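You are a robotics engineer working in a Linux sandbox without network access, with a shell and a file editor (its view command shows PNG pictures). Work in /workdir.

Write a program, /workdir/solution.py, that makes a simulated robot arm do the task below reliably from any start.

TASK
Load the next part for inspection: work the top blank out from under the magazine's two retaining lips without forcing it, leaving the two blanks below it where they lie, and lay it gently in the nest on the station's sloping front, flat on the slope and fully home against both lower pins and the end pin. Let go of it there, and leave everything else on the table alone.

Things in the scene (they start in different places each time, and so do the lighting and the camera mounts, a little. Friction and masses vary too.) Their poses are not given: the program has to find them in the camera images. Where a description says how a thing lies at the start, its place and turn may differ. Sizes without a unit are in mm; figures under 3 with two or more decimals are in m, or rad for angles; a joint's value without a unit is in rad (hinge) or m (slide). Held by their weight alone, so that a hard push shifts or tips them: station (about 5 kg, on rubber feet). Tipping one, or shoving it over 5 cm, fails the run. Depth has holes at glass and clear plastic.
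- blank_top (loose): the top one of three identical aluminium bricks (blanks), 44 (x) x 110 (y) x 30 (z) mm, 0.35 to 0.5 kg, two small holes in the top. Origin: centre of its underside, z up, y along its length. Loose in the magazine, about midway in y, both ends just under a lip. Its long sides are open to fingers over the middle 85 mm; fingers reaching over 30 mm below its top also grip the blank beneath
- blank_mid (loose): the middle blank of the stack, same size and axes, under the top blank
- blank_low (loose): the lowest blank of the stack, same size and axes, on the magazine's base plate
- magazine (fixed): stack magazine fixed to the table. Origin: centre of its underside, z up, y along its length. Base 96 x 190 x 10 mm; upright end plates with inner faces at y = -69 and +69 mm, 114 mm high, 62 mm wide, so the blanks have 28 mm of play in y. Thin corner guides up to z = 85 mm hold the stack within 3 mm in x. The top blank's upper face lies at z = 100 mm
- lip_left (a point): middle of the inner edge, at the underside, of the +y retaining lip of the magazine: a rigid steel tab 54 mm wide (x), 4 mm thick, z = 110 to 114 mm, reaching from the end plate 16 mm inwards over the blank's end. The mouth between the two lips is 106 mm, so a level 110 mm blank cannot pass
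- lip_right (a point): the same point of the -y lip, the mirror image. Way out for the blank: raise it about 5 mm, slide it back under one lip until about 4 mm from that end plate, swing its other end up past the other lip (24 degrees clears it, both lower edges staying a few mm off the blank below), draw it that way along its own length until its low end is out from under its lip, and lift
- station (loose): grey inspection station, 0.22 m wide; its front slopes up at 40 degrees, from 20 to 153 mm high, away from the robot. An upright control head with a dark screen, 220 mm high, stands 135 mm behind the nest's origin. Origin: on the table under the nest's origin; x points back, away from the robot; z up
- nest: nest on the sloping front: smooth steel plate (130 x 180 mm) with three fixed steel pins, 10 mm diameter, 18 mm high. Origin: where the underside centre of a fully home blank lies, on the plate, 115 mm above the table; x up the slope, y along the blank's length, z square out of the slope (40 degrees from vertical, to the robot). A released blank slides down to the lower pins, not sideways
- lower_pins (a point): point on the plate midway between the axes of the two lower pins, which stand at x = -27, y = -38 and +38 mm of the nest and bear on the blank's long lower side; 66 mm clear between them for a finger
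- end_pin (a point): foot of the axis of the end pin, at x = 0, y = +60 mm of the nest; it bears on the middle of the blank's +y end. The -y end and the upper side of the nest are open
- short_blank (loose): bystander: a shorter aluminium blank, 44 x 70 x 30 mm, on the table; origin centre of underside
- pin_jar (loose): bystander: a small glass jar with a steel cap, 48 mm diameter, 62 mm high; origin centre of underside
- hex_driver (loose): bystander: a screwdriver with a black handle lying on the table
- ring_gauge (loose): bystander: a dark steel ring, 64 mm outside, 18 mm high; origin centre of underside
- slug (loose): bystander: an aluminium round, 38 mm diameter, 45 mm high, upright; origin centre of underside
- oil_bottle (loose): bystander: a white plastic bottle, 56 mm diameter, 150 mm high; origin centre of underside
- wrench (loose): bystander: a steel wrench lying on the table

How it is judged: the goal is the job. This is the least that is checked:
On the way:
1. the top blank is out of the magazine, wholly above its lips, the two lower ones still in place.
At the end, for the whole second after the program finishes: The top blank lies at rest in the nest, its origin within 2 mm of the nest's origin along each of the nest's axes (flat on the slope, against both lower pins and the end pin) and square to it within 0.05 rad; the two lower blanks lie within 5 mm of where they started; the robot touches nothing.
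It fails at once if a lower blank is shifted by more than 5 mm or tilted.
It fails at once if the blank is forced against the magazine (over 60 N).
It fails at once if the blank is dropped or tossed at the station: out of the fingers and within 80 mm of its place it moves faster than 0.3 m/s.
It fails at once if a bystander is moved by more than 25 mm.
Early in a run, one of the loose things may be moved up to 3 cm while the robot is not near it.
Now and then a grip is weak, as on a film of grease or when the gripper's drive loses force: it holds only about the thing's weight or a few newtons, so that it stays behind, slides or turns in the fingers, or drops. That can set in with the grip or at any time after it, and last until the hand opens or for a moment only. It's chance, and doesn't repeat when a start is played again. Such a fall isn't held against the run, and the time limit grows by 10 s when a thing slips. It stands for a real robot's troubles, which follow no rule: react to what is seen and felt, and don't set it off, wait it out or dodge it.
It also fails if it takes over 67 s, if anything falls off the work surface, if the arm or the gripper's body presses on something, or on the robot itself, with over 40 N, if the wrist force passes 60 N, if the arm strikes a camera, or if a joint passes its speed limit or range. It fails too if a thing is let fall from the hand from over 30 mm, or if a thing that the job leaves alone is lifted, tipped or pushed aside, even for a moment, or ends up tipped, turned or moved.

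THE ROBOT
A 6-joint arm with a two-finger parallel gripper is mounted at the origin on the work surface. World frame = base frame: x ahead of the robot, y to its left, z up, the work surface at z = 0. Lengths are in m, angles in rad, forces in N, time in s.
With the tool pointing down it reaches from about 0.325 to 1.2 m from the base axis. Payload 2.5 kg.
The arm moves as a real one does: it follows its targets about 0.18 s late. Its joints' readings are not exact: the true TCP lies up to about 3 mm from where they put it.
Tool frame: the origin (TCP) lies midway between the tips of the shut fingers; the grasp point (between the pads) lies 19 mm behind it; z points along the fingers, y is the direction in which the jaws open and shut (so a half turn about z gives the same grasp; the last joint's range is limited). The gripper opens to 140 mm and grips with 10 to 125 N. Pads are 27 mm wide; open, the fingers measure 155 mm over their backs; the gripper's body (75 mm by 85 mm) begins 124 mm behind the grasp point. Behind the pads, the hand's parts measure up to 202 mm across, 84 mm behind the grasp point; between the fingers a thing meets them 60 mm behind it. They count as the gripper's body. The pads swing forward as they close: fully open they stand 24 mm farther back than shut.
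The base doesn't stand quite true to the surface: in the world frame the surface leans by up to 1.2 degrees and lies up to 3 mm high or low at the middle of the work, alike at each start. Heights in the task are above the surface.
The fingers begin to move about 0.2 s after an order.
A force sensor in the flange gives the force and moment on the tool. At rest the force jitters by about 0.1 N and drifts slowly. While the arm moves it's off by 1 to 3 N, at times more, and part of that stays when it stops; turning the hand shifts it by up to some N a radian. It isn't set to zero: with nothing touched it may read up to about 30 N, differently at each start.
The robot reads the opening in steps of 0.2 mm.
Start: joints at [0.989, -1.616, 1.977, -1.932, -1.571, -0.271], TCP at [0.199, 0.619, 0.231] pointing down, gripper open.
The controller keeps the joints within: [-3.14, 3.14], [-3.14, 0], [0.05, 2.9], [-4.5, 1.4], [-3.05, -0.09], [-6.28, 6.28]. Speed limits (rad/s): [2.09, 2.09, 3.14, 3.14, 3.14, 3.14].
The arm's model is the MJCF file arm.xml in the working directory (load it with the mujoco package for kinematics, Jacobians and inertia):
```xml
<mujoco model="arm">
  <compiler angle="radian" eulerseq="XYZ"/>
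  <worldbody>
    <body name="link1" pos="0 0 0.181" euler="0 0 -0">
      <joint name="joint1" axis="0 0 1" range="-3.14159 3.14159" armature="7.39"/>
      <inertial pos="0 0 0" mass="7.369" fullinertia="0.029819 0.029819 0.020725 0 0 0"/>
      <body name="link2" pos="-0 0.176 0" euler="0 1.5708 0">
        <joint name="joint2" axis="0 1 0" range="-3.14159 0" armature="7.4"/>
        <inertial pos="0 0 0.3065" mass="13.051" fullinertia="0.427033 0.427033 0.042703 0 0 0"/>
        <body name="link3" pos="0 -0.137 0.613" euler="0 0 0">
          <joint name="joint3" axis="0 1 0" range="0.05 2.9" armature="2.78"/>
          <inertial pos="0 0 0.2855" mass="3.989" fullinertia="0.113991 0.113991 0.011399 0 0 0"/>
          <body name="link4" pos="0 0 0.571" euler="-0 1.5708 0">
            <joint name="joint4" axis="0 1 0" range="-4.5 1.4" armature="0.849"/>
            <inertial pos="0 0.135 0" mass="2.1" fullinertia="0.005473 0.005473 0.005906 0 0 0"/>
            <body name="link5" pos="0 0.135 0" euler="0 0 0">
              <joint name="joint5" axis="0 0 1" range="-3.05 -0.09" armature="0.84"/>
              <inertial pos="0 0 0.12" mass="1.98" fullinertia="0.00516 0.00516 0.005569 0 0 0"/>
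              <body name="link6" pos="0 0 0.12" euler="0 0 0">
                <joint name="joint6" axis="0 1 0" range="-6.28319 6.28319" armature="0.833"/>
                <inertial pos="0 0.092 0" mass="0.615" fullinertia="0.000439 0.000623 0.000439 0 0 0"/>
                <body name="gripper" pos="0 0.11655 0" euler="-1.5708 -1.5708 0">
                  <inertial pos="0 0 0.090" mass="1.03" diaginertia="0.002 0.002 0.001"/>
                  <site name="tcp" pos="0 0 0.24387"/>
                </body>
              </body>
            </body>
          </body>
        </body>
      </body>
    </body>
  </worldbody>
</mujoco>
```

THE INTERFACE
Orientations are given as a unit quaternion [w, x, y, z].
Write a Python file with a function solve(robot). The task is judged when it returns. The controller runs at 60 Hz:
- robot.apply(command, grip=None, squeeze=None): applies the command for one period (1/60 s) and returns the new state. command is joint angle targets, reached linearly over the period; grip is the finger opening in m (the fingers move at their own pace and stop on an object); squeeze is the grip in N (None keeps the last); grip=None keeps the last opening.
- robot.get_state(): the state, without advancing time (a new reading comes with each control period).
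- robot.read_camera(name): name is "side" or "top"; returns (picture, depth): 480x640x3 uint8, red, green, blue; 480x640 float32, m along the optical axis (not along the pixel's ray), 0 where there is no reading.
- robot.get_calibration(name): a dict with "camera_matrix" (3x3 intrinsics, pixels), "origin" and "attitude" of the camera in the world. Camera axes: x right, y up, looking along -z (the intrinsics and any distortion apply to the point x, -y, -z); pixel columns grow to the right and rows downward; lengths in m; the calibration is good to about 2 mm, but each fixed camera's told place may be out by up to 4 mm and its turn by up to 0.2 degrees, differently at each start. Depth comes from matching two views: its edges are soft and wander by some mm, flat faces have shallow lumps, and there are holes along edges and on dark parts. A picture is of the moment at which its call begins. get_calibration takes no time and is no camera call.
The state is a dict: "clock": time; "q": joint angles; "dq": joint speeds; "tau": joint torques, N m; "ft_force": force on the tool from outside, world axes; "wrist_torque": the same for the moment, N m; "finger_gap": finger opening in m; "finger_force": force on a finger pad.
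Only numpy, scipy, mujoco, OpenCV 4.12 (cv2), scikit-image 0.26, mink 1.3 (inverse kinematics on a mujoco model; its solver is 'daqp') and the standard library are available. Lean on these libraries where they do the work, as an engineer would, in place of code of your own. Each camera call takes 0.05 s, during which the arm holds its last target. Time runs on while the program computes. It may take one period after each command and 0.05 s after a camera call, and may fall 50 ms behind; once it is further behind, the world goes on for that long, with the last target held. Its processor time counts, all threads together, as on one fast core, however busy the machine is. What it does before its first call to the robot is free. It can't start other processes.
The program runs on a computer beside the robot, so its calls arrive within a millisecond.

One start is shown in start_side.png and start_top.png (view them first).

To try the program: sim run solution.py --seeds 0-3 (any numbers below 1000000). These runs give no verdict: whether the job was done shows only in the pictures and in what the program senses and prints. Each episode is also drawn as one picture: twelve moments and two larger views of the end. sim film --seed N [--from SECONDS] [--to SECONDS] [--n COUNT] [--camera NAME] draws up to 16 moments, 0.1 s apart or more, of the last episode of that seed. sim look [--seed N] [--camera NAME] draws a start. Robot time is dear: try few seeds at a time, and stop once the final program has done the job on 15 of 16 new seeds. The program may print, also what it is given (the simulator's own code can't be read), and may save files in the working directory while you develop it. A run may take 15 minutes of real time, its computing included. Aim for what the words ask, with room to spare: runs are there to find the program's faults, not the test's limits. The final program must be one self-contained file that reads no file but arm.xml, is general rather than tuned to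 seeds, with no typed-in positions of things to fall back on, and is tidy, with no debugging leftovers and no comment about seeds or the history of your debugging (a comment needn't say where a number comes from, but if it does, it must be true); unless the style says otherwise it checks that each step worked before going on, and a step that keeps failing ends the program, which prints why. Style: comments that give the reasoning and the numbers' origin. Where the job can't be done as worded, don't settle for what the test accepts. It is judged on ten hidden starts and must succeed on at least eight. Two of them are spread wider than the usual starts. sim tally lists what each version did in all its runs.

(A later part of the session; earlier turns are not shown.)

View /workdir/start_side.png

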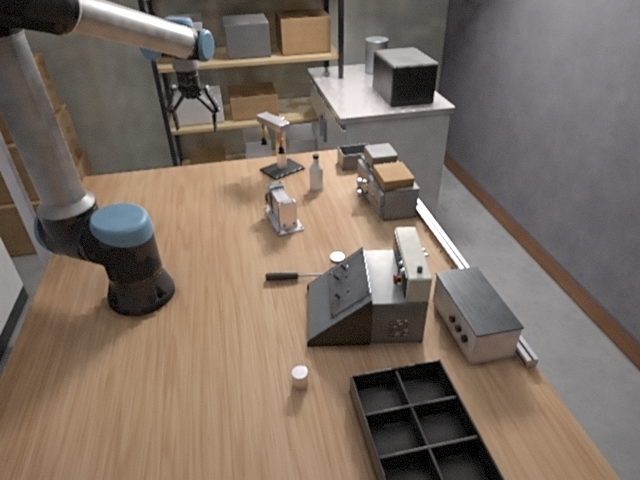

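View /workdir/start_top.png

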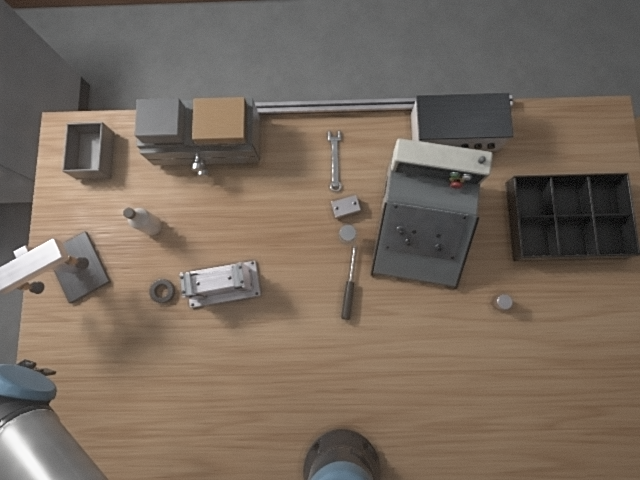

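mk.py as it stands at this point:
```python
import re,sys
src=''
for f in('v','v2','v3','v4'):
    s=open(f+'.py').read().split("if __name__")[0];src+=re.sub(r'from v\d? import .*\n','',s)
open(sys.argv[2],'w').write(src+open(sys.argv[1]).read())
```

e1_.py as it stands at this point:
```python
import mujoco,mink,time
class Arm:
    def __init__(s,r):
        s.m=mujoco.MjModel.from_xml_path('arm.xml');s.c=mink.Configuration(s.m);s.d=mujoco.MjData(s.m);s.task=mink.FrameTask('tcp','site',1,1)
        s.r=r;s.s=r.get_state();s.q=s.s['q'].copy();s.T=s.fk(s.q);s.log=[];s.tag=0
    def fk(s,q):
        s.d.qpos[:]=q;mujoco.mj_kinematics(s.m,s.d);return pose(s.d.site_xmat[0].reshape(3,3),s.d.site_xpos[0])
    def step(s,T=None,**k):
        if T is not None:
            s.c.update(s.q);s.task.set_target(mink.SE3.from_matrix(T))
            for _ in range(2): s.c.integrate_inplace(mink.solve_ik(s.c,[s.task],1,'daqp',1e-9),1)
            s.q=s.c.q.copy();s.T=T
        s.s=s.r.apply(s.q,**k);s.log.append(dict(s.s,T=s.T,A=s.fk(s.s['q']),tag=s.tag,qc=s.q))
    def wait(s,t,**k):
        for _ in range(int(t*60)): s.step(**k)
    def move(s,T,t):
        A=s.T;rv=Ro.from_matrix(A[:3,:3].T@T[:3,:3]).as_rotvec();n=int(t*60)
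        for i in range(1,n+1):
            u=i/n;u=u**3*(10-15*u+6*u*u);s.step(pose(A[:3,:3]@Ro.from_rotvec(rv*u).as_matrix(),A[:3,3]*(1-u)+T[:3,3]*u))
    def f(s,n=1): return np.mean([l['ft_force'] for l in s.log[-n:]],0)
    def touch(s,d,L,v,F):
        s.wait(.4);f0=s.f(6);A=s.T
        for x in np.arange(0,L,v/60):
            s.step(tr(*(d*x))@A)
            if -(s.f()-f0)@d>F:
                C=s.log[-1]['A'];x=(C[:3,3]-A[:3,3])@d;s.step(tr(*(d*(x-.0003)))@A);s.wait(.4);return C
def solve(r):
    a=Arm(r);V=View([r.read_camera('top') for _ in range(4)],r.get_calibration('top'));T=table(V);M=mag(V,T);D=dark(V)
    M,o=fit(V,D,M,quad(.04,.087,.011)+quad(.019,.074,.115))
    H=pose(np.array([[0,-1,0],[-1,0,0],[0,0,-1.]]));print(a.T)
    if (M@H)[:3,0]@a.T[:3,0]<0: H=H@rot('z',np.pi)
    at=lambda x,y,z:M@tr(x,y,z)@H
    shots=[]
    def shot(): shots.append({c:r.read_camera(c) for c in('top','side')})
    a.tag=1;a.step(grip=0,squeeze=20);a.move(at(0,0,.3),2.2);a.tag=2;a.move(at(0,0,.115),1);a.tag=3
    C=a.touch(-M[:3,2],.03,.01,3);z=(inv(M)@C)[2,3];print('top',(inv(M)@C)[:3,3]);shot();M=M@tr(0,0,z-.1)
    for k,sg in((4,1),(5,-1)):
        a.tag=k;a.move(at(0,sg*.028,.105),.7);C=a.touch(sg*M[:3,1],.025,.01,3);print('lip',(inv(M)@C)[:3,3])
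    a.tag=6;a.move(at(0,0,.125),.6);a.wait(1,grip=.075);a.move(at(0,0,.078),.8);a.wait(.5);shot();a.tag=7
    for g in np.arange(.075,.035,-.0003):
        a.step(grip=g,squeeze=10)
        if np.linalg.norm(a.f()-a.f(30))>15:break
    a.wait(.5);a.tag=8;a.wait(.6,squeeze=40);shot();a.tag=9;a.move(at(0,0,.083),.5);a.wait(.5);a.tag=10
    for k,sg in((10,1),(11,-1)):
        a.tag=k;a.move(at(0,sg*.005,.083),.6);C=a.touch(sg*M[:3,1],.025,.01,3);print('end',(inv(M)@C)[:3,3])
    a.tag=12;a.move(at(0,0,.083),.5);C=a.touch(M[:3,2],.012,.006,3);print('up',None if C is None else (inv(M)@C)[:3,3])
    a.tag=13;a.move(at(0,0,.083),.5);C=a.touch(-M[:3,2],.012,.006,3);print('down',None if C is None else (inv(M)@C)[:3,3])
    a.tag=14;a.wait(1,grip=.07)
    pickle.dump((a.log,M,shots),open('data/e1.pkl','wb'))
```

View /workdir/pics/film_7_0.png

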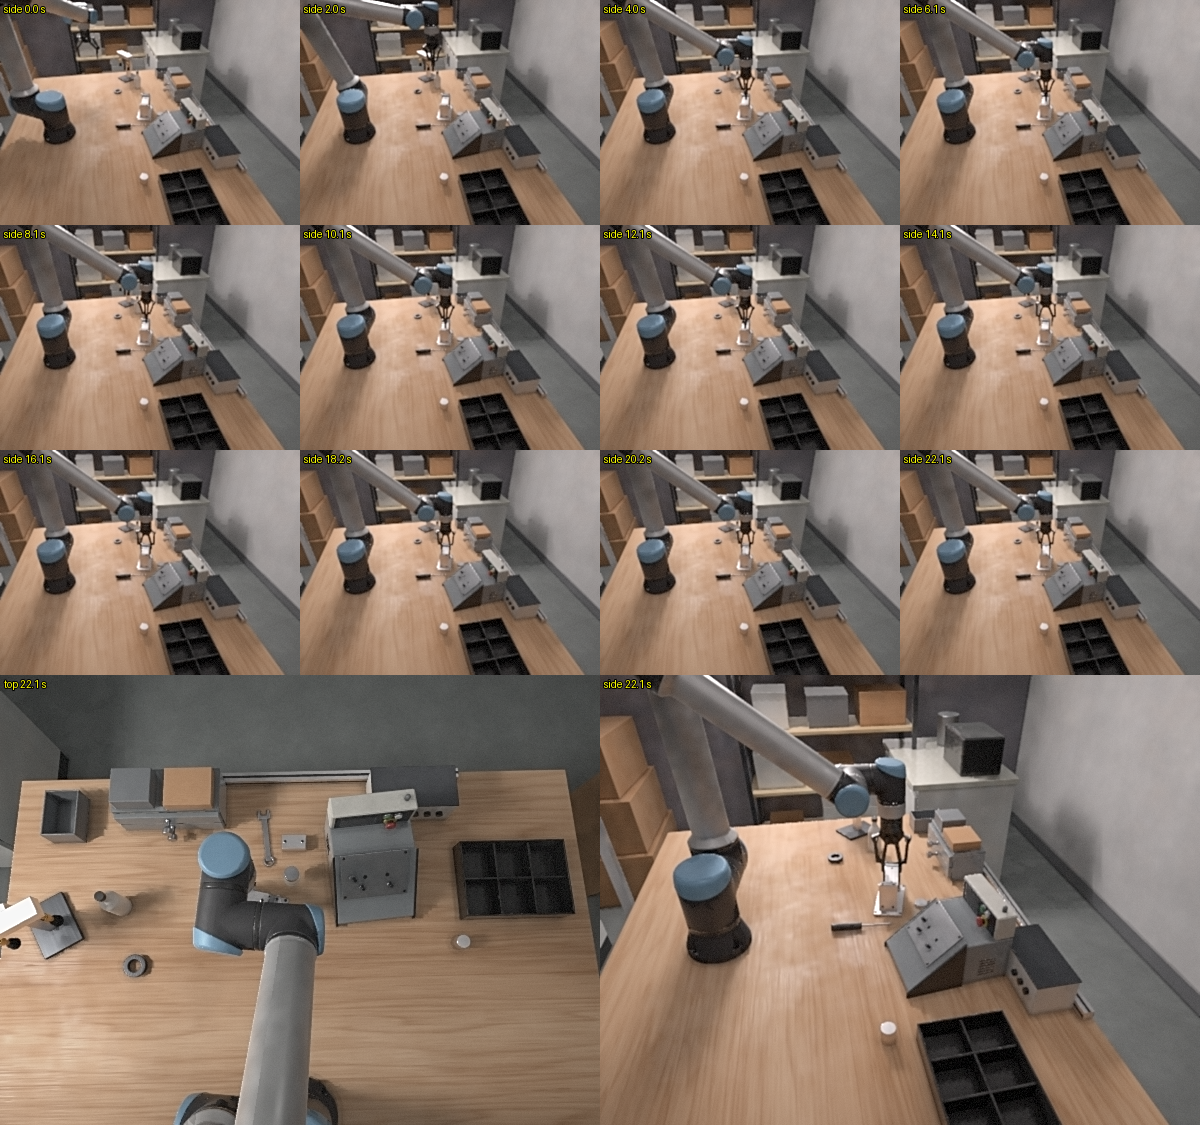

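```bash
cd /workdir; python - <<'E'
s=open('e1_.py').read()
s=s.replace("s.log=[];s.tag=0","s.log=[];s.tag=0;s.fh=open('data/e1.log','wb',buffering=0)")
s=s.replace("tag=s.tag,qc=s.q))","tag=s.tag,qc=s.q));s.fh.write(pickle.dumps(s.log[-1]))")
s=s.replace("shot();M=M@tr(0,0,z-.1)","shot();M=M@tr(0,0,z-.1);np.save('data/M.npy',M)")
s=s.replace("a.tag=10\n","a.tag=10\n    pickle.dump(shots,open('data/e1.pkl','wb'))\n")
s=s.replace("for k,sg in((10,1),(11,-1))","for k,sg in((10,1),)").replace("a.tag=12;","return\n    a.tag=12;")
open('e1_.py','w').write(s)
E
python mk.py e1_.py e1.py; sim run e1.py --seeds 0
cat > l1.py <<'E'
import pickle,numpy as np,sys
f=open('data/e1.log','rb');L=[]
while 1:
    try:L.append(pickle.load(f))
    except Exception:break
M=np.load('data/M.npy');I=np.linalg.inv(M);f0=L[0]['ft_force'];t0=L[0]['wrist_torque']
np.set_printoptions(suppress=True,linewidth=200,formatter={'float':'{:7.2f}'.format})
for i,l in enumerate(L):
    if i%(3 if l['tag'] in(3,7,10) else 8)==0: print(l['tag'],'%.2f'%l['clock'],(I@l['T'])[:3,3]*1e3,(I@l['A'])[:3,3]*1e3,I[:3,:3]@(l['ft_force']-f0),I[:3,:3]@(l['wrist_torque']-t0),'%.1f %.1f'%(l['finger_gap']*1e3,l['finger_force']))
E
python l1.py | tr -s ' '
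```

```text
seed 0: ran (22.77 s, 0.08 s of it while the program computed)
  peaks (forces smoothed over 0.04 s; joint_speed as a share of its limit): {'wrist_N': 47.59, 'joint_speed': 0.48}
  printed:
    mag [ 5.66600e-01  1.32700e-01  1.57700e-01  5.91000e-02  7.34163e+01
     -1.71658e+01] [0.56519338 0.13089931 0.10374609]
    [ 1.2 -3.   0.5] [0.65 0.59 0.66 0.09 0.36 0.36 0.37 0.45]
    [[ 3.05800268e-01  9.52095686e-01 -3.90482357e-06  1.98791712e-01]
     [ 9.52095686e-01 -3.05800268e-01 -1.88021290e-05  6.18857921e-01]
     [-1.90955220e-05  2.03193040e-06 -1.00000000e+00  2.31198578e-01]
     [ 0.00000000e+00  0.00000000e+00  0.00000000e+00  1.00000000e+00]]
    top [6.03276751e-05 6.92447611e-07 9.97945276e-02]
    lip [1.14268445e-05 3.52451607e-02 1.05004326e-01]
    lip [-1.07474417e-06 -4.38419827e-02  1.05005765e-01]
    end [-0.00202387  0.0146783   0.08159672]
seed 0 drawn, picture: /workdir/pics/film_8_0.png
1 run
1 0.30 [-494.23 367.53 223.39] [-494.23 367.54 223.39] [ 0.00 0.00 0.00] [ 0.00 0.00 0.00] 139.9 0.0
1 0.43 [-493.22 366.78 223.55] [-494.18 367.52 223.40] [ 0.03 0.05 0.05] [ 0.00 0.01 -0.02] 139.9 0.0
1 0.57 [-486.95 362.12 224.53] [-493.17 366.75 223.55] [ -0.34 0.37 -1.07] [ 0.06 0.05 -0.02] 121.8 0.0
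1 0.70 [-472.03 351.03 226.84] [-487.96 362.82 224.31] [ -1.67 0.36 -0.26] [ 0.09 0.11 -0.02] 88.5 0.0
1 0.83 [-446.93 332.36 230.74] [-475.17 353.45 226.33] [ -2.05 -0.13 0.18] [ 0.12 0.15 -0.01] 55.1 0.0
1 0.97 [-411.63 306.11 236.23] [-452.72 337.05 229.85] [ -2.14 -0.60 -1.15] [ 0.11 0.14 -0.00] 21.8 0.0
1 1.10 [-367.35 273.18 243.11] [-420.18 313.37 234.97] [ -0.87 0.82 -0.58] [ 0.09 0.14 -0.02] 0.0 0.0
1 1.23 [-316.25 235.18 251.06] [-378.38 282.93 241.52] [ -1.00 1.31 -0.49] [ 0.09 0.10 -0.01] 0.0 0.0
1 1.37 [-261.14 194.20 259.62] [-329.29 247.08 249.11] [ -1.84 3.47 -1.27] [ 0.05 0.08 -0.02] 0.0 0.0
1 1.50 [-205.22 152.61 268.31] [-275.65 207.68 257.35] [ -0.20 2.14 -0.13] [ 0.01 0.03 -0.03] 0.0 0.0
1 1.63 [-151.74 112.84 276.62] [-220.52 166.93 265.83] [ 0.25 0.25 2.11] [ -0.04 -0.02 -0.01] 0.0 0.0
1 1.77 [-103.73 77.14 284.08] [-167.05 127.07 274.11] [ -1.05 2.23 -1.19] [ -0.07 -0.05 -0.01] 0.0 0.0
1 1.90 [ -63.72 47.38 290.30] [-118.15 90.28 281.72] [ 1.41 -0.27 0.24] [ -0.10 -0.10 -0.00] 0.0 0.0
1 2.03 [ -33.44 24.86 295.01] [ -76.40 58.62 288.31] [ 2.04 0.83 0.61] [ -0.12 -0.11 -0.02] 0.0 0.0
1 2.17 [ -13.52 10.05 298.10] [ -43.65 33.60 293.42] [ -0.04 -0.70 -0.42] [ -0.13 -0.14 -0.02] 0.0 0.0
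1 2.30 [ -3.23 2.40 299.70] [ -20.85 16.09 296.94] [ 0.17 0.64 0.94] [ -0.13 -0.11 -0.02] 0.0 0.0
1 2.43 [ -0.13 0.10 300.19] [ -7.60 5.87 299.05] [ 0.65 -0.18 -0.43] [ -0.12 -0.09 -0.02] 0.0 0.0
2 2.57 [ 0.00 0.00 299.71] [ -1.96 1.53 299.86] [ 0.42 -0.33 0.41] [ -0.07 -0.04 -0.01] 0.0 0.0
2 2.70 [ 0.00 0.00 289.49] [ -0.33 0.34 299.35] [ -0.11 0.60 0.36] [ -0.05 -0.00 -0.03] 0.0 0.0
2 2.83 [ 0.00 0.00 261.38] [ 0.20 0.16 291.10] [ -0.01 0.76 1.76] [ -0.05 0.01 -0.00] 0.0 0.0
2 2.97 [ -0.00 0.00 219.23] [ 0.69 0.19 267.92] [ 0.25 0.80 2.85] [ -0.04 0.01 -0.01] 0.0 0.0
2 3.10 [ 0.00 0.00 173.93] [ 1.03 0.23 230.57] [ 0.61 2.06 1.64] [ -0.04 0.00 -0.02] 0.0 0.0
2 3.23 [ 0.00 0.00 137.75] [ 0.97 0.19 187.40] [ 1.01 -0.62 -1.06] [ -0.04 0.00 -0.01] 0.0 0.0
2 3.37 [ 0.00 0.00 118.76] [ 0.46 0.07 149.81] [ 0.14 -1.39 -1.09] [ -0.05 -0.00 -0.01] 0.0 0.0
2 3.50 [ 0.00 0.00 115.21] [ -0.13 -0.06 126.40] [ 0.33 0.81 -1.88] [ -0.02 0.01 -0.01] 0.0 0.0
3 3.55 [ 0.00 0.00 115.21] [ -0.15 -0.06 121.89] [ 0.46 -0.46 -1.44] [ -0.02 0.02 -0.01] 0.0 0.0
3 3.60 [ 0.00 0.00 115.21] [ -0.24 -0.07 118.92] [ -0.67 0.07 -1.36] [ -0.04 0.01 -0.02] 0.0 0.0
3 3.65 [ 0.00 0.00 115.21] [ -0.21 -0.06 117.24] [ -0.32 -0.06 -0.56] [ -0.03 -0.00 -0.01] 0.0 0.0
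3 3.70 [ 0.00 0.00 115.21] [ -0.14 -0.04 116.33] [ -0.11 -0.03 -0.07] [ -0.04 -0.00 -0.02] 0.0 0.0
3 3.75 [ 0.00 0.00 115.21] [ -0.10 -0.03 115.80] [ 0.05 0.17 -0.39] [ -0.04 -0.00 -0.02] 0.0 0.0
3 3.80 [ 0.00 0.00 115.21] [ -0.06 -0.01 115.53] [ 0.01 0.02 0.04] [ -0.04 0.00 -0.00] 0.0 0.0
3 3.85 [ 0.00 0.00 115.21] [ -0.04 -0.01 115.39] [ -0.11 0.05 0.13] [ -0.04 0.01 -0.02] 0.0 0.0
3 3.90 [ 0.00 0.00 115.21] [ -0.01 -0.00 115.31] [ 0.14 -0.32 -0.14] [ -0.04 0.01 -0.01] 0.0 0.0
3 3.95 [ 0.00 0.00 114.87] [ -0.01 -0.01 115.26] [ -0.05 0.13 0.07] [ -0.04 0.01 -0.02] 0.0 0.0
3 4.00 [ 0.00 0.00 114.37] [ 0.00 -0.00 115.21] [ -0.53 0.14 0.02] [ -0.03 0.00 -0.01] 0.0 0.0
3 4.05 [ 0.00 0.00 113.87] [ 0.02 0.00 115.09] [ -0.03 -0.06 0.05] [ -0.03 0.01 -0.01] 0.0 0.0
3 4.10 [ 0.00 0.00 113.37] [ 0.03 0.01 114.83] [ -0.04 -0.21 0.27] [ -0.04 0.00 -0.02] 0.0 0.0
3 4.15 [ 0.00 0.00 112.87] [ 0.02 0.00 114.45] [ -0.38 0.16 0.31] [ -0.04 0.00 -0.01] 0.0 0.0
3 4.20 [ 0.00 0.00 112.37] [ 0.01 0.00 114.03] [ 0.05 0.11 0.58] [ -0.02 -0.00 -0.02] 0.0 0.0
3 4.25 [ 0.00 0.00 111.87] [ 0.01 0.00 113.56] [ 0.15 0.08 0.47] [ -0.04 -0.01 -0.03] 0.0 0.0
3 4.30 [ 0.00 0.00 111.37] [ 0.01 0.01 113.09] [ 0.15 0.11 0.44] [ -0.04 -0.01 -0.01] 0.0 0.0
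3 4.35 [ 0.00 0.00 110.87] [ -0.00 0.00 112.59] [ 0.10 -0.24 0.07] [ -0.04 0.01 -0.02] 0.0 0.0
3 4.40 [ 0.00 0.00 110.37] [ 0.02 0.01 112.11] [ -0.57 0.11 0.33] [ -0.04 -0.00 -0.01] 0.0 0.0
3 4.45 [ 0.00 0.00 109.87] [ 0.01 0.01 111.61] [ 0.01 0.42 -0.16] [ -0.03 0.00 -0.02] 0.0 0.0
3 4.50 [ 0.00 0.00 109.37] [ 0.01 0.00 111.11] [ 0.21 0.18 0.20] [ -0.04 0.00 -0.01] 0.0 0.0
3 4.55 [ 0.00 0.00 108.87] [ -0.00 0.00 110.60] [ 0.15 0.55 0.30] [ -0.04 -0.00 0.00] 0.0 0.0
3 4.60 [ 0.00 0.00 108.37] [ 0.00 -0.00 110.11] [ 0.16 0.44 0.21] [ -0.04 0.01 -0.01] 0.0 0.0
3 4.65 [ -0.00 0.00 107.87] [ 0.00 0.00 109.61] [ 0.14 0.33 0.14] [ -0.05 0.02 0.00] 0.0 0.0
3 4.70 [ 0.00 0.00 107.37] [ 0.01 0.00 109.12] [ -0.37 0.03 0.45] [ -0.04 0.00 -0.01] 0.0 0.0
3 4.75 [ 0.00 0.00 106.87] [ 0.01 0.00 108.62] [ -0.03 -0.44 0.83] [ -0.03 0.01 -0.02] 0.0 0.0
3 4.80 [ 0.00 0.00 106.37] [ -0.00 -0.00 108.11] [ -0.03 0.10 -0.07] [ -0.04 0.01 -0.02] 0.0 0.0
3 4.85 [ 0.00 0.00 105.87] [ 0.01 0.00 107.62] [ 0.15 -0.39 0.06] [ -0.03 0.01 0.01] 0.0 0.0
3 4.90 [ 0.00 0.00 105.37] [ -0.00 0.00 107.11] [ 0.13 0.14 0.21] [ -0.04 -0.01 -0.01] 0.0 0.0
3 4.95 [ 0.00 0.00 104.87] [ 0.01 -0.01 106.62] [ 0.04 0.40 0.12] [ -0.03 -0.00 -0.02] 0.0 0.0
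3 5.00 [ 0.00 0.00 104.37] [ 0.00 0.01 106.12] [ -0.06 0.02 0.35] [ -0.03 0.02 -0.01] 0.0 0.0
3 5.05 [ 0.00 0.00 103.87] [ 0.00 0.01 105.61] [ -0.34 -0.14 0.33] [ -0.03 0.01 -0.01] 0.0 0.0
3 5.10 [ 0.00 0.00 103.37] [ 0.00 -0.00 105.11] [ -0.35 -0.07 -0.10] [ -0.03 0.02 -0.02] 0.0 0.0
3 5.15 [ 0.00 0.00 102.87] [ 0.01 -0.01 104.61] [ -0.71 -0.29 -0.10] [ -0.04 0.01 -0.02] 0.0 0.0
3 5.20 [ 0.00 0.00 102.37] [ 0.01 -0.01 104.11] [ -0.29 -0.41 -0.09] [ -0.04 0.02 0.00] 0.0 0.0
3 5.25 [ 0.00 0.00 101.87] [ -0.00 -0.00 103.61] [ -0.12 -0.93 0.48] [ -0.04 0.00 -0.02] 0.0 0.0
3 5.30 [ 0.00 0.00 101.37] [ 0.01 0.00 103.11] [ 0.19 0.12 -0.01] [ -0.04 -0.00 -0.00] 0.0 0.0
3 5.35 [ 0.00 0.00 100.87] [ 0.00 -0.00 102.62] [ -0.01 0.51 0.97] [ -0.04 0.01 -0.02] 0.0 0.0
3 5.40 [ 0.00 0.00 100.37] [ 0.01 -0.00 102.12] [ -0.51 0.37 -0.21] [ -0.04 0.01 -0.01] 0.0 0.0
3 5.45 [ 0.00 0.00 99.87] [ 0.01 -0.01 101.61] [ -0.19 -0.01 0.56] [ -0.05 0.00 -0.02] 0.0 0.0
3 5.50 [ 0.00 0.00 99.37] [ 0.01 0.00 101.12] [ -0.38 -0.32 0.04] [ -0.05 0.01 -0.03] 0.0 0.0
3 5.55 [ 0.00 0.00 98.87] [ 0.00 -0.00 100.60] [ 0.09 -0.02 0.97] [ -0.03 0.01 -0.01] 0.0 0.0
3 5.60 [ 0.00 0.00 98.37] [ -0.01 -0.00 100.10] [ -0.75 -0.48 2.40] [ -0.07 0.14 -0.02] 0.0 1.4
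3 5.65 [ 0.00 0.00 100.30] [ 0.30 0.06 99.96] [ -3.98 -0.74 14.12] [ -0.35 1.24 -0.00] 0.0 6.6
3 5.70 [ 0.00 0.00 100.30] [ 0.58 0.13 100.00] [ -3.39 -0.66 11.61] [ -0.36 1.12 -0.03] 0.0 5.7
3 5.75 [ 0.00 0.00 100.30] [ 0.48 0.11 100.09] [ 0.64 0.12 3.01] [ 0.04 -0.20 -0.01] 0.0 1.4
3 5.80 [ 0.00 0.00 100.30] [ 0.32 0.08 100.14] [ 0.53 0.20 0.73] [ -0.00 -0.19 -0.01] -0.0 0.3
3 5.85 [ 0.00 0.00 100.30] [ 0.15 0.04 100.15] [ 0.12 -0.03 0.26] [ -0.03 -0.03 0.00] -0.0 0.1
3 5.90 [ 0.00 0.00 100.30] [ 0.06 0.01 100.20] [ -0.02 -0.00 0.37] [ -0.04 0.01 -0.03] -0.0 0.0
3 5.95 [ 0.00 0.00 100.30] [ 0.02 0.01 100.22] [ 0.24 0.06 0.18] [ -0.05 0.01 -0.02] -0.0 0.0
3 6.00 [ 0.00 0.00 100.30] [ 0.00 -0.00 100.25] [ 0.41 0.24 0.44] [ -0.04 0.00 -0.00] -0.0 0.0
4 6.27 [ 0.00 1.42 100.54] [ -0.01 0.04 100.30] [ 0.08 -0.40 0.12] [ -0.04 0.00 -0.02] -0.0 0.0
4 6.40 [ 0.00 7.98 101.64] [ -0.02 1.39 100.52] [ -0.09 -0.57 -0.22] [ -0.09 0.01 -0.02] -0.0 0.0
4 6.53 [ 0.00 17.70 103.27] [ -0.05 6.58 101.38] [ -0.56 -1.35 0.39] [ -0.09 0.00 -0.01] -0.0 0.0
4 6.67 [ 0.00 25.44 104.57] [ 0.04 14.97 102.83] [ 0.84 -0.04 -0.05] [ -0.02 0.01 -0.02] -0.0 0.0
4 6.80 [ 0.00 27.97 105.00] [ 0.05 22.70 104.14] [ -0.38 0.03 0.20] [ 0.02 0.02 -0.01] -0.0 0.0
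4 6.93 [ 0.00 28.00 105.00] [ 0.03 26.62 104.78] [ -0.13 0.39 0.66] [ -0.00 0.01 -0.02] -0.0 0.0
4 7.07 [ 0.00 28.00 105.00] [ 0.00 27.70 104.95] [ -0.18 -0.10 0.24] [ -0.04 0.01 -0.01] -0.0 0.0
4 7.20 [ 0.00 28.00 105.00] [ -0.01 27.94 104.98] [ -0.26 0.17 -0.03] [ -0.04 0.02 -0.02] -0.0 0.0
4 7.33 [ 0.00 28.83 105.00] [ 0.00 28.02 104.99] [ -0.32 -0.00 -0.13] [ -0.06 -0.00 -0.01] -0.0 0.0
4 7.47 [ 0.00 30.17 105.00] [ 0.00 28.65 105.01] [ -0.12 -0.30 0.07] [ -0.06 0.01 -0.00] -0.0 0.0
4 7.60 [ -0.00 31.50 105.00] [ 0.00 29.81 105.00] [ -0.00 0.02 0.01] [ -0.03 -0.02 -0.02] -0.0 0.0
4 7.73 [ 0.00 32.83 105.00] [ -0.01 31.11 105.00] [ -0.04 0.47 0.26] [ -0.04 0.00 -0.02] -0.0 0.0
4 7.87 [ -0.00 34.17 105.00] [ 0.00 32.43 105.01] [ 0.19 0.09 0.27] [ -0.04 -0.01 -0.02] -0.0 0.0
4 8.00 [ 0.00 35.50 105.00] [ -0.01 33.77 104.99] [ -0.16 0.02 0.22] [ -0.04 -0.00 -0.01] -0.0 0.0
4 8.13 [ 0.00 36.83 105.00] [ -0.01 35.10 105.01] [ 0.24 -0.10 -0.29] [ -0.04 -0.00 -0.00] -0.0 0.0
4 8.27 [ -0.00 34.95 105.00] [ 0.07 35.21 105.00] [ -1.19 -5.55 2.95] [ -2.08 0.39 -0.01] -0.0 2.9
4 8.40 [ -0.00 34.95 105.00] [ 0.02 35.08 104.99] [ 0.30 -0.65 0.15] [ -0.16 -0.07 -0.03] 0.0 0.2
4 8.53 [ -0.00 34.95 105.00] [ 0.01 35.00 104.99] [ -0.11 0.18 0.36] [ -0.04 0.01 -0.01] 0.0 0.0
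5 8.67 [ 0.00 33.48 105.00] [ 0.01 34.93 105.01] [ 0.03 -0.26 0.17] [ -0.03 0.01 -0.01] 0.0 0.0
5 8.80 [ -0.00 21.73 105.00] [ 0.01 33.24 105.01] [ 0.38 1.06 0.07] [ 0.09 -0.01 -0.04] 0.0 0.0
5 8.93 [ 0.00 0.67 105.00] [ 0.07 23.91 105.04] [ -1.67 0.64 0.45] [ 0.08 0.00 -0.02] 0.0 0.0
5 9.07 [ 0.00 -18.89 105.00] [ 0.13 6.14 105.02] [ -0.64 -0.59 0.34] [ -0.02 0.02 -0.01] 0.0 0.0
5 9.20 [ 0.00 -27.53 105.00] [ 0.15 -12.48 105.03] [ 0.44 -1.31 -0.31] [ -0.16 0.00 -0.02] 0.0 0.0
5 9.33 [ 0.00 -28.00 105.00] [ 0.07 -23.56 105.01] [ 0.39 -0.28 -0.19] [ -0.15 0.01 -0.02] 0.0 0.0
5 9.47 [ 0.00 -28.00 105.00] [ 0.03 -27.01 105.01] [ 0.14 -0.27 0.20] [ -0.06 -0.01 -0.02] 0.0 0.0
5 9.60 [ 0.00 -28.00 105.00] [ 0.02 -27.79 105.01] [ 0.24 0.12 0.34] [ -0.04 0.00 -0.02] 0.0 0.0
5 9.73 [ 0.00 -28.50 105.00] [ 0.00 -27.95 105.01] [ -0.14 0.26 -0.09] [ -0.03 0.01 -0.01] 0.0 0.0
5 9.87 [ 0.00 -29.83 105.00] [ 0.00 -28.42 105.00] [ -0.10 0.07 -0.21] [ -0.01 -0.00 -0.02] 0.0 0.0
5 10.00 [ -0.00 -31.17 105.00] [ -0.01 -29.49 104.99] [ 0.10 0.23 0.06] [ -0.04 0.00 -0.02] 0.0 0.0
5 10.13 [ 0.00 -32.50 105.00] [ 0.01 -30.78 105.01] [ 0.34 0.32 -0.23] [ -0.02 0.00 -0.02] 0.0 0.0
5 10.27 [ -0.00 -33.83 105.00] [ -0.00 -32.10 105.01] [ -0.28 0.33 -0.14] [ -0.04 0.00 -0.02] 0.0 0.0
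5 10.40 [ 0.00 -35.17 105.00] [ -0.01 -33.43 104.99] [ -0.28 0.39 0.28] [ -0.03 0.00 -0.01] 0.0 0.0
5 10.53 [ 0.00 -36.50 105.00] [ 0.01 -34.76 105.00] [ 0.21 0.44 0.20] [ -0.03 0.00 -0.01] 0.0 0.0
5 10.67 [ 0.00 -37.83 105.00] [ 0.01 -36.09 105.01] [ 0.45 0.33 0.62] [ -0.02 0.01 -0.01] 0.0 0.0
5 10.80 [ -0.00 -39.17 105.00] [ -0.00 -37.43 105.00] [ -0.28 -0.05 0.20] [ -0.02 0.00 -0.01] 0.0 0.0
5 10.93 [ 0.00 -40.50 105.00] [ 0.00 -38.76 105.00] [ 0.26 0.06 -0.02] [ -0.02 0.02 -0.02] 0.0 0.0
5 11.07 [ 0.00 -41.83 105.00] [ -0.00 -40.10 105.00] [ 0.13 0.60 -0.11] [ -0.03 0.01 -0.01] 0.0 0.0
5 11.20 [ 0.00 -43.17 105.00] [ -0.02 -41.42 104.99] [ -0.32 0.45 -0.14] [ -0.04 0.00 -0.02] 0.0 0.0
5 11.33 [ -0.00 -44.50 105.00] [ -0.01 -42.76 104.99] [ -0.52 0.01 -0.10] [ -0.04 0.01 -0.02] 0.0 0.0
5 11.47 [ 0.00 -43.54 105.00] [ -0.00 -43.89 105.02] [ -0.12 7.16 -1.31] [ 2.43 -0.12 -0.01] 0.0 3.5
5 11.60 [ 0.00 -43.54 105.00] [ -0.03 -43.74 105.03] [ -0.11 4.69 -0.78] [ 1.56 -0.08 -0.02] 0.0 2.2
5 11.73 [ 0.00 -43.54 105.00] [ -0.03 -43.63 104.99] [ -0.02 0.74 0.03] [ 0.09 0.06 -0.02] 0.0 0.2
5 11.87 [ 0.00 -43.54 105.00] [ 0.01 -43.58 105.01] [ -0.35 -0.08 0.25] [ -0.04 0.02 -0.01] 0.0 0.0
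6 12.00 [ 0.00 -40.21 106.53] [ -0.00 -43.47 105.03] [ -0.03 0.01 -0.05] [ -0.06 0.01 -0.02] 0.0 0.0
6 12.13 [ 0.00 -26.27 112.93] [ -0.09 -40.39 106.37] [ 0.09 -0.92 -0.85] [ -0.15 0.01 -0.01] 0.0 0.0
6 12.27 [ -0.00 -9.14 120.80] [ -0.02 -29.45 111.40] [ -0.63 -0.38 -0.42] [ -0.12 0.02 -0.02] 0.0 0.0
6 12.40 [ 0.00 -0.50 124.77] [ 0.16 -14.42 118.41] [ -1.26 0.58 -0.46] [ 0.04 0.01 -0.02] 0.0 0.0
6 12.53 [ 0.00 0.00 125.00] [ 0.19 -4.23 123.16] [ -0.40 1.93 0.93] [ 0.07 0.00 -0.01] 0.0 0.0
6 12.67 [ 0.00 0.00 125.00] [ 0.07 -0.92 124.63] [ -0.43 -0.27 0.10] [ 0.01 0.00 -0.00] 0.0 0.0
6 12.80 [ 0.00 0.00 125.00] [ 0.02 -0.19 124.92] [ -0.11 0.37 0.33] [ -0.04 -0.01 -0.02] 30.6 0.0
6 12.93 [ 0.00 0.00 125.00] [ -0.01 -0.04 124.98] [ -0.24 0.19 0.15] [ -0.03 -0.01 -0.01] 64.1 0.0
6 13.07 [ 0.00 0.00 125.00] [ -0.00 -0.01 125.00] [ 0.37 0.27 0.13] [ -0.05 -0.01 -0.01] 75.0 0.0
6 13.20 [ 0.00 0.00 125.00] [ -0.00 0.00 125.00] [ 0.22 0.25 0.28] [ -0.04 0.01 0.00] 75.0 0.0
6 13.33 [ 0.00 0.00 125.00] [ 0.00 -0.00 125.01] [ -0.06 0.13 -0.09] [ -0.04 -0.01 -0.02] 75.0 0.0
6 13.47 [ 0.00 0.00 125.00] [ 0.00 0.00 125.00] [ 0.14 0.36 -0.16] [ -0.04 0.01 -0.02] 75.0 0.0
6 13.60 [ -0.00 0.00 123.33] [ 0.01 0.01 124.96] [ -0.08 -0.13 0.22] [ -0.05 0.01 -0.02] 75.0 0.0
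6 13.73 [ -0.00 0.00 115.14] [ 0.11 0.04 123.45] [ 0.04 0.34 1.01] [ -0.03 -0.01 -0.02] 75.0 0.0
6 13.87 [ -0.00 0.00 101.50] [ 0.21 0.05 116.93] [ -0.71 -0.11 1.30] [ -0.01 0.01 -0.02] 75.0 0.0
6 14.00 [ -0.00 0.00 87.86] [ 0.18 0.04 105.11] [ -0.46 0.76 1.63] [ -0.02 -0.02 -0.02] 75.0 0.0
6 14.13 [ -0.00 0.00 79.67] [ 0.04 0.01 92.12] [ -0.20 0.31 -0.11] [ -0.04 0.01 0.00] 75.0 0.0
6 14.27 [ 0.00 0.00 78.00] [ -0.12 -0.04 82.82] [ -0.30 -0.83 -0.20] [ -0.03 0.02 -0.01] 75.0 0.0
6 14.40 [ 0.00 0.00 78.00] [ -0.12 -0.05 79.07] [ 0.45 -0.26 -0.11] [ -0.03 0.00 -0.01] 75.0 0.0
6 14.53 [ 0.00 0.00 78.00] [ -0.06 -0.03 78.20] [ 0.43 0.18 0.68] [ -0.04 0.00 -0.02] 75.0 0.0
6 14.67 [ 0.00 0.00 78.00] [ -0.01 -0.00 78.05] [ 0.07 -0.27 0.59] [ -0.03 0.01 -0.01] 75.0 0.0
7 14.90 [ 0.00 0.00 78.00] [ -0.01 -0.01 78.00] [ -0.23 -0.28 0.43] [ -0.04 0.01 -0.02] 75.0 0.0
7 14.95 [ 0.00 0.00 78.00] [ 0.01 -0.00 78.01] [ -0.12 -0.09 0.10] [ -0.05 0.00 -0.01] 75.0 0.0
7 15.00 [ 0.00 0.00 78.00] [ 0.00 0.00 78.00] [ -0.08 -0.14 0.26] [ -0.05 -0.00 -0.01] 75.0 0.0
7 15.05 [ 0.00 0.00 78.00] [ 0.01 0.00 78.01] [ 0.17 -0.11 0.54] [ -0.03 0.00 -0.01] 75.0 0.0
7 15.10 [ 0.00 0.00 78.00] [ 0.00 0.00 78.00] [ 0.26 0.27 0.36] [ -0.04 -0.01 -0.02] 74.8 0.0
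7 15.15 [ 0.00 0.00 78.00] [ -0.01 -0.00 78.00] [ -0.43 -0.18 0.23] [ -0.04 0.01 -0.01] 73.9 0.0
7 15.20 [ 0.00 0.00 78.00] [ -0.01 0.00 77.99] [ -0.25 -0.40 0.36] [ -0.05 0.01 -0.00] 73.0 0.0
7 15.25 [ 0.00 0.00 78.00] [ -0.00 -0.01 78.00] [ -0.05 0.08 0.62] [ -0.04 -0.00 -0.00] 72.2 0.0
7 15.30 [ 0.00 0.00 78.00] [ 0.02 0.00 78.02] [ 0.18 -0.03 0.22] [ -0.05 0.01 -0.02] 71.3 0.0
7 15.35 [ 0.00 0.00 78.00] [ -0.00 0.00 78.00] [ 0.02 -0.32 0.63] [ -0.04 0.01 -0.01] 70.4 0.0
7 15.40 [ 0.00 0.00 78.00] [ -0.01 -0.00 77.99] [ -0.08 -0.03 0.27] [ -0.04 0.01 -0.00] 69.5 0.0
7 15.45 [ 0.00 0.00 78.00] [ -0.00 -0.01 77.99] [ 0.14 0.16 0.40] [ -0.03 0.00 0.01] 68.5 0.0
7 15.50 [ 0.00 0.00 78.00] [ 0.00 -0.00 78.01] [ 0.33 -0.27 0.13] [ -0.04 0.01 -0.01] 67.6 0.0
7 15.55 [ 0.00 0.00 78.00] [ -0.00 -0.00 77.99] [ 0.08 -0.37 0.12] [ -0.03 -0.00 -0.01] 66.7 0.0
7 15.60 [ 0.00 0.00 78.00] [ -0.00 0.00 77.99] [ 0.01 -0.60 0.64] [ -0.05 0.01 -0.02] 65.8 0.0
7 15.65 [ 0.00 0.00 78.00] [ 0.00 -0.00 77.99] [ 0.22 -0.27 0.31] [ -0.04 -0.00 0.00] 64.9 0.0
7 15.70 [ 0.00 0.00 78.00] [ 0.00 -0.01 77.99] [ -0.22 -0.16 0.49] [ -0.03 -0.00 -0.01] 64.1 0.0
7 15.75 [ 0.00 0.00 78.00] [ -0.00 0.00 78.00] [ 0.14 -0.23 0.08] [ -0.04 0.01 0.00] 63.2 0.0
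7 15.80 [ 0.00 0.00 78.00] [ -0.01 0.01 77.98] [ -0.15 -0.09 0.22] [ -0.04 0.01 -0.01] 62.3 0.0
7 15.85 [ 0.00 0.00 78.00] [ 0.00 0.00 78.00] [ -0.11 0.12 0.58] [ -0.04 -0.00 -0.00] 61.2 0.0
7 15.90 [ 0.00 0.00 78.00] [ -0.01 -0.01 78.00] [ 0.18 -0.13 0.22] [ -0.04 -0.00 -0.02] 60.4 0.0
7 15.95 [ 0.00 0.00 78.00] [ -0.00 0.00 77.99] [ 0.04 0.15 0.44] [ -0.05 -0.00 -0.02] 59.5 0.0
7 16.00 [ 0.00 0.00 78.00] [ -0.00 -0.00 78.00] [ 0.26 -0.01 0.39] [ -0.04 0.02 -0.03] 58.6 0.0
7 16.05 [ 0.00 0.00 78.00] [ -0.00 0.00 78.00] [ -0.28 -0.14 0.21] [ -0.03 0.00 -0.00] 57.7 0.0
7 16.10 [ 0.00 0.00 78.00] [ 0.00 0.01 78.00] [ 0.40 0.18 0.70] [ -0.04 -0.01 -0.00] 56.8 0.0
7 16.15 [ 0.00 0.00 78.00] [ 0.01 -0.01 78.00] [ -0.04 -0.20 0.31] [ -0.03 0.00 -0.00] 56.0 0.0
7 16.20 [ 0.00 0.00 78.00] [ 0.01 0.00 78.01] [ 0.07 -0.17 0.19] [ -0.04 0.01 -0.01] 55.1 0.0
7 16.25 [ 0.00 0.00 78.00] [ -0.01 0.00 78.00] [ -1.45 -0.24 1.92] [ -0.11 0.61 -0.03] 54.2 0.8
7 16.30 [ 0.00 0.00 78.00] [ -0.05 0.00 77.99] [ -0.59 -0.26 0.92] [ -0.08 0.32 -0.01] 53.3 0.4
7 16.35 [ 0.00 0.00 78.00] [ -0.07 -0.00 77.98] [ -1.08 -0.02 1.45] [ -0.08 0.43 -0.04] 52.3 0.5
7 16.40 [ 0.00 0.00 78.00] [ -0.07 -0.00 77.99] [ -1.22 -0.35 1.18] [ -0.07 0.38 -0.02] 51.4 0.5
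7 16.45 [ 0.00 0.00 78.00] [ -0.06 -0.00 77.99] [ -1.12 -0.14 1.09] [ -0.09 0.37 -0.01] 50.5 0.5
7 16.50 [ 0.00 0.00 78.00] [ -0.08 -0.01 77.99] [ -0.97 0.02 1.02] [ -0.06 0.36 -0.02] 49.6 0.5
7 16.55 [ 0.00 0.00 78.00] [ -0.15 0.01 77.96] [ -5.97 -0.14 5.95] [ -0.23 2.10 -0.04] 48.8 2.8
7 16.60 [ 0.00 0.00 78.00] [ -0.39 0.01 77.91] [ -10.01 -0.87 10.12] [ -0.28 3.72 -0.05] 48.0 5.0
7 16.65 [ 0.00 0.00 78.00] [ -0.69 0.03 77.81] [ -14.32 -0.88 13.36] [ -0.36 5.23 -0.05] 47.2 7.1
7 16.70 [ 0.00 0.00 78.00] [ -0.93 0.05 77.76] [ -17.14 -1.18 16.31] [ -0.48 6.24 -0.05] 46.6 8.5
7 16.75 [ 0.00 0.00 78.00] [ -1.02 0.05 77.75] [ -17.37 -1.10 16.41] [ -0.52 6.26 -0.04] 46.5 8.5
7 16.80 [ 0.00 0.00 78.00] [ -1.02 0.06 77.79] [ -16.91 -1.27 16.65] [ -0.54 6.25 -0.05] 46.3 8.5
7 16.85 [ 0.00 0.00 78.00] [ -1.04 0.06 77.77] [ -17.24 -1.13 16.33] [ -0.54 6.25 -0.03] 46.3 8.5
7 16.90 [ 0.00 0.00 78.00] [ -1.04 0.05 77.77] [ -16.97 -1.07 16.33] [ -0.53 6.25 -0.05] 46.3 8.5
7 16.95 [ 0.00 0.00 78.00] [ -1.03 0.05 77.77] [ -16.95 -1.37 16.40] [ -0.54 6.24 -0.04] 46.3 8.5
7 17.00 [ 0.00 0.00 78.00] [ -1.05 0.06 77.77] [ -17.05 -1.41 16.44] [ -0.55 6.22 -0.04] 46.3 8.5
7 17.05 [ 0.00 0.00 78.00] [ -1.04 0.06 77.76] [ -16.95 -1.53 16.24] [ -0.53 6.25 -0.04] 46.3 8.5
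7 17.10 [ 0.00 0.00 78.00] [ -1.04 0.06 77.77] [ -16.95 -1.04 16.29] [ -0.53 6.24 -0.04] 46.3 8.5
7 17.15 [ 0.00 0.00 78.00] [ -1.04 0.06 77.77] [ -17.31 -1.85 16.08] [ -0.53 6.25 -0.04] 46.3 8.5
8 17.17 [ 0.00 0.00 78.00] [ -1.17 0.07 77.75] [ -41.52 -4.11 45.43] [ -1.56 15.39 0.02] 44.7 21.2
8 17.30 [ 0.00 0.00 78.00] [ -1.85 0.11 77.70] [ -33.23 -3.71 33.40] [ -1.25 12.13 -0.01] 43.8 16.6
8 17.43 [ 0.00 0.00 78.00] [ -1.86 0.10 77.70] [ -32.87 -3.45 33.12] [ -1.23 12.08 -0.01] 43.8 16.6
8 17.57 [ 0.00 0.00 78.00] [ -1.84 0.10 77.71] [ -33.03 -3.28 32.81] [ -1.23 12.09 0.02] 43.8 16.6
8 17.70 [ 0.00 0.00 78.00] [ -1.86 0.10 77.70] [ -32.80 -3.27 33.23] [ -1.25 12.08 0.00] 43.8 16.6
9 17.93 [ -0.00 0.00 78.18] [ -1.85 0.10 77.69] [ -32.86 -3.24 33.45] [ -1.24 12.07 0.00] 43.8 16.6
9 18.07 [ 0.00 0.00 79.88] [ -1.94 0.08 77.78] [ -28.77 -1.44 23.41] [ -0.70 10.34 -0.04] 43.8 14.3
9 18.20 [ 0.00 0.00 82.18] [ -2.19 0.01 78.33] [ -11.88 1.51 -6.94] [ 0.53 4.24 -0.12] 43.5 10.0
9 18.33 [ 0.00 0.00 83.00] [ -2.19 -0.20 79.96] [ -10.77 -0.24 -6.60] [ 0.01 4.03 -0.11] 43.5 10.1
9 18.47 [ -0.00 0.00 83.00] [ -2.15 -0.21 81.08] [ -10.94 -0.21 -7.12] [ -0.02 4.03 -0.12] 43.5 10.1
9 18.60 [ -0.00 0.00 83.00] [ -2.12 -0.20 81.42] [ -11.08 -0.07 -6.30] [ 0.00 3.90 -0.11] 43.5 10.1
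9 18.73 [ -0.00 0.00 83.00] [ -2.11 -0.20 81.49] [ -10.57 0.45 -6.46] [ 0.01 3.86 -0.11] 43.5 10.1
10 18.90 [ 0.00 0.03 83.00] [ -2.12 -0.20 81.49] [ -10.53 -0.02 -7.21] [ 0.04 3.83 -0.11] 43.5 10.1
10 18.95 [ -0.00 0.18 83.00] [ -2.12 -0.20 81.49] [ -10.46 0.09 -7.14] [ 0.03 3.81 -0.12] 43.5 10.1
10 19.00 [ 0.00 0.52 83.00] [ -2.15 -0.17 81.49] [ -10.69 -0.77 -6.71] [ -0.09 3.86 -0.11] 43.5 10.1
10 19.05 [ 0.00 1.05 83.00] [ -2.15 -0.10 81.49] [ -10.62 -1.31 -6.23] [ -0.41 3.98 -0.11] 43.5 10.2
10 19.10 [ 0.00 1.73 83.00] [ -2.14 -0.02 81.49] [ -11.62 -2.47 -4.84] [ -0.84 4.26 -0.11] 43.5 10.3
10 19.15 [ 0.00 2.50 83.00] [ -2.13 0.26 81.50] [ -11.84 -2.86 -4.43] [ -0.97 4.33 -0.10] 43.5 10.3
10 19.20 [ 0.00 3.27 83.00] [ -2.15 0.68 81.50] [ -12.18 -2.96 -4.20] [ -0.98 4.37 -0.07] 43.5 10.3
10 19.25 [ 0.00 3.95 83.00] [ -2.15 1.25 81.50] [ -12.68 -2.66 -4.33] [ -0.96 4.38 -0.08] 43.5 10.3
10 19.30 [ 0.00 4.48 83.00] [ -2.15 1.89 81.51] [ -12.82 -2.82 -4.39] [ -0.96 4.38 -0.07] 43.5 10.3
10 19.35 [ 0.00 4.82 83.00] [ -2.14 2.55 81.51] [ -12.35 -2.85 -4.95] [ -0.95 4.37 -0.07] 43.5 10.3
10 19.40 [ 0.00 4.97 83.00] [ -2.14 3.16 81.52] [ -12.48 -3.23 -4.94] [ -0.96 4.39 -0.05] 43.5 10.3
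10 19.45 [ 0.00 5.00 83.00] [ -2.12 3.66 81.52] [ -12.74 -2.52 -4.28] [ -0.95 4.37 -0.06] 43.5 10.3
10 19.50 [ 0.00 5.00 83.00] [ -2.12 4.04 81.53] [ -12.41 -2.57 -4.34] [ -0.94 4.38 -0.07] 43.5 10.3
10 19.55 [ 0.00 5.00 83.00] [ -2.15 4.28 81.51] [ -12.26 -2.74 -4.83] [ -0.93 4.37 -0.07] 43.5 10.3
10 19.60 [ 0.00 5.00 83.00] [ -2.14 4.42 81.51] [ -11.99 -2.33 -4.34] [ -0.93 4.37 -0.06] 43.5 10.3
10 19.65 [ 0.00 5.00 83.00] [ -2.13 4.52 81.53] [ -12.18 -2.47 -4.30] [ -0.95 4.36 -0.06] 43.5 10.3
10 19.70 [ 0.00 5.00 83.00] [ -2.14 4.55 81.50] [ -12.02 -2.43 -4.86] [ -0.95 4.38 -0.05] 43.5 10.3
10 19.75 [ 0.00 5.00 83.00] [ -2.16 4.59 81.51] [ -12.21 -2.68 -4.48] [ -0.95 4.36 -0.06] 43.5 10.3
10 19.80 [ 0.00 5.00 83.00] [ -2.13 4.60 81.53] [ -12.26 -2.00 -4.19] [ -0.95 4.37 -0.05] 43.5 10.3
10 19.85 [ 0.00 5.00 83.00] [ -2.15 4.61 81.52] [ -12.28 -2.53 -4.37] [ -0.95 4.37 -0.05] 43.5 10.3
10 19.90 [ 0.00 5.33 83.00] [ -2.14 4.61 81.52] [ -12.53 -2.48 -4.39] [ -0.95 4.37 -0.06] 43.5 10.3
10 19.95 [ 0.00 5.83 83.00] [ -2.13 4.63 81.52] [ -12.32 -2.83 -4.10] [ -0.97 4.37 -0.06] 43.5 10.3
10 20.00 [ 0.00 6.33 83.00] [ -2.14 4.77 81.51] [ -12.06 -2.48 -4.29] [ -0.98 4.37 -0.06] 43.5 10.3
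10 20.05 [ 0.00 6.83 83.00] [ -2.14 5.03 81.52] [ -12.37 -2.83 -4.68] [ -0.97 4.37 -0.06] 43.5 10.3
10 20.10 [ 0.00 7.33 83.00] [ -2.13 5.38 81.52] [ -12.15 -2.79 -4.24] [ -0.97 4.36 -0.05] 43.5 10.3
10 20.15 [ 0.00 7.83 83.00] [ -2.13 5.81 81.52] [ -11.72 -2.87 -3.98] [ -0.95 4.35 -0.06] 43.5 10.3
10 20.20 [ 0.00 8.33 83.00] [ -2.13 6.26 81.52] [ -11.91 -2.78 -4.01] [ -0.95 4.36 -0.04] 43.5 10.3
10 20.25 [ 0.00 8.83 83.00] [ -2.13 6.74 81.52] [ -12.29 -2.56 -4.32] [ -0.95 4.36 -0.03] 43.5 10.3
10 20.30 [ 0.00 9.33 83.00] [ -2.12 7.22 81.52] [ -12.22 -2.59 -4.02] [ -0.95 4.37 -0.02] 43.5 10.3
10 20.35 [ 0.00 9.83 83.00] [ -2.14 7.71 81.50] [ -12.21 -2.64 -4.38] [ -0.95 4.34 -0.03] 43.5 10.2
10 20.40 [ 0.00 10.33 83.00] [ -2.13 8.20 81.53] [ -12.32 -2.85 -4.24] [ -0.97 4.34 -0.00] 43.5 10.2
10 20.45 [ 0.00 10.83 83.00] [ -2.13 8.71 81.52] [ -12.09 -2.57 -4.30] [ -0.95 4.33 0.00] 43.5 10.2
10 20.50 [ 0.00 11.33 83.00] [ -2.12 9.21 81.52] [ -11.72 -2.75 -4.49] [ -0.95 4.30 0.00] 43.5 10.2
10 20.55 [ 0.00 11.83 83.00] [ -2.10 9.72 81.54] [ -11.86 -2.82 -4.64] [ -0.93 4.26 0.04] 43.5 10.2
10 20.60 [ 0.00 12.33 83.00] [ -2.09 10.21 81.55] [ -11.04 -2.58 -4.38] [ -0.93 4.17 0.10] 43.5 10.2
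10 20.65 [ 0.00 12.83 83.00] [ -2.01 10.72 81.59] [ -10.22 -2.17 -4.52] [ -0.85 3.81 0.35] 43.5 10.4
10 20.70 [ 0.00 13.33 83.00] [ -2.01 11.24 81.60] [ -10.94 -2.30 -4.70] [ -0.89 4.02 0.32] 43.5 10.4
10 20.75 [ 0.00 13.83 83.00] [ -2.00 11.73 81.61] [ -11.26 -2.54 -4.31] [ -0.88 4.05 0.33] 43.5 10.4
10 20.80 [ 0.00 14.33 83.00] [ -2.00 12.23 81.61] [ -11.17 -2.65 -4.07] [ -0.89 4.07 0.32] 43.5 10.4
10 20.85 [ 0.00 14.83 83.00] [ -2.01 12.73 81.60] [ -11.33 -2.76 -3.70] [ -0.89 4.06 0.31] 43.5 10.4
10 20.90 [ 0.00 15.33 83.00] [ -1.99 13.23 81.62] [ -11.25 -2.55 -4.49] [ -0.90 4.07 0.31] 43.5 10.4
10 20.95 [ 0.00 15.83 83.00] [ -2.01 13.72 81.60] [ -11.59 -2.47 -4.05] [ -0.90 4.09 0.32] 43.5 10.4
10 21.00 [ 0.00 16.33 83.00] [ -2.01 14.22 81.60] [ -11.81 -2.87 -4.06] [ -0.90 4.10 0.31] 43.5 10.4
10 21.05 [ 0.00 16.83 83.00] [ -2.02 14.68 81.60] [ -12.62 -7.77 -2.78] [ -2.65 4.40 0.26] 43.5 10.4
10 21.10 [ 0.00 14.38 83.00] [ -2.06 14.79 81.54] [ -13.92 -13.16 0.37] [ -4.56 4.84 0.20] 43.5 10.6
10 21.15 [ 0.00 14.38 83.00] [ -1.98 14.60 81.56] [ -12.76 -8.64 -1.61] [ -3.02 4.55 0.22] 43.5 10.5
10 21.20 [ 0.00 14.38 83.00] [ -1.99 14.52 81.59] [ -11.51 -4.26 -3.64] [ -1.52 4.09 0.26] 43.5 10.3
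10 21.25 [ 0.00 14.38 83.00] [ -1.99 14.46 81.60] [ -10.44 -1.28 -5.57] [ -0.48 3.78 0.29] 43.5 10.3
10 21.30 [ 0.00 14.38 83.00] [ -1.97 14.38 81.61] [ -10.13 0.41 -5.95] [ -0.05 3.61 0.31] 43.5 10.4
10 21.35 [ 0.00 14.38 83.00] [ -1.94 14.35 81.63] [ -10.03 0.58 -5.90] [ 0.21 3.60 0.32] 43.5 10.5
10 21.40 [ 0.00 14.38 83.00] [ -1.94 14.32 81.64] [ -10.02 1.52 -5.72] [ 0.35 3.60 0.32] 43.5 10.5
10 21.45 [ 0.00 14.38 83.00] [ -1.93 14.30 81.65] [ -9.57 1.14 -5.65] [ 0.34 3.57 0.31] 43.5 10.6
```

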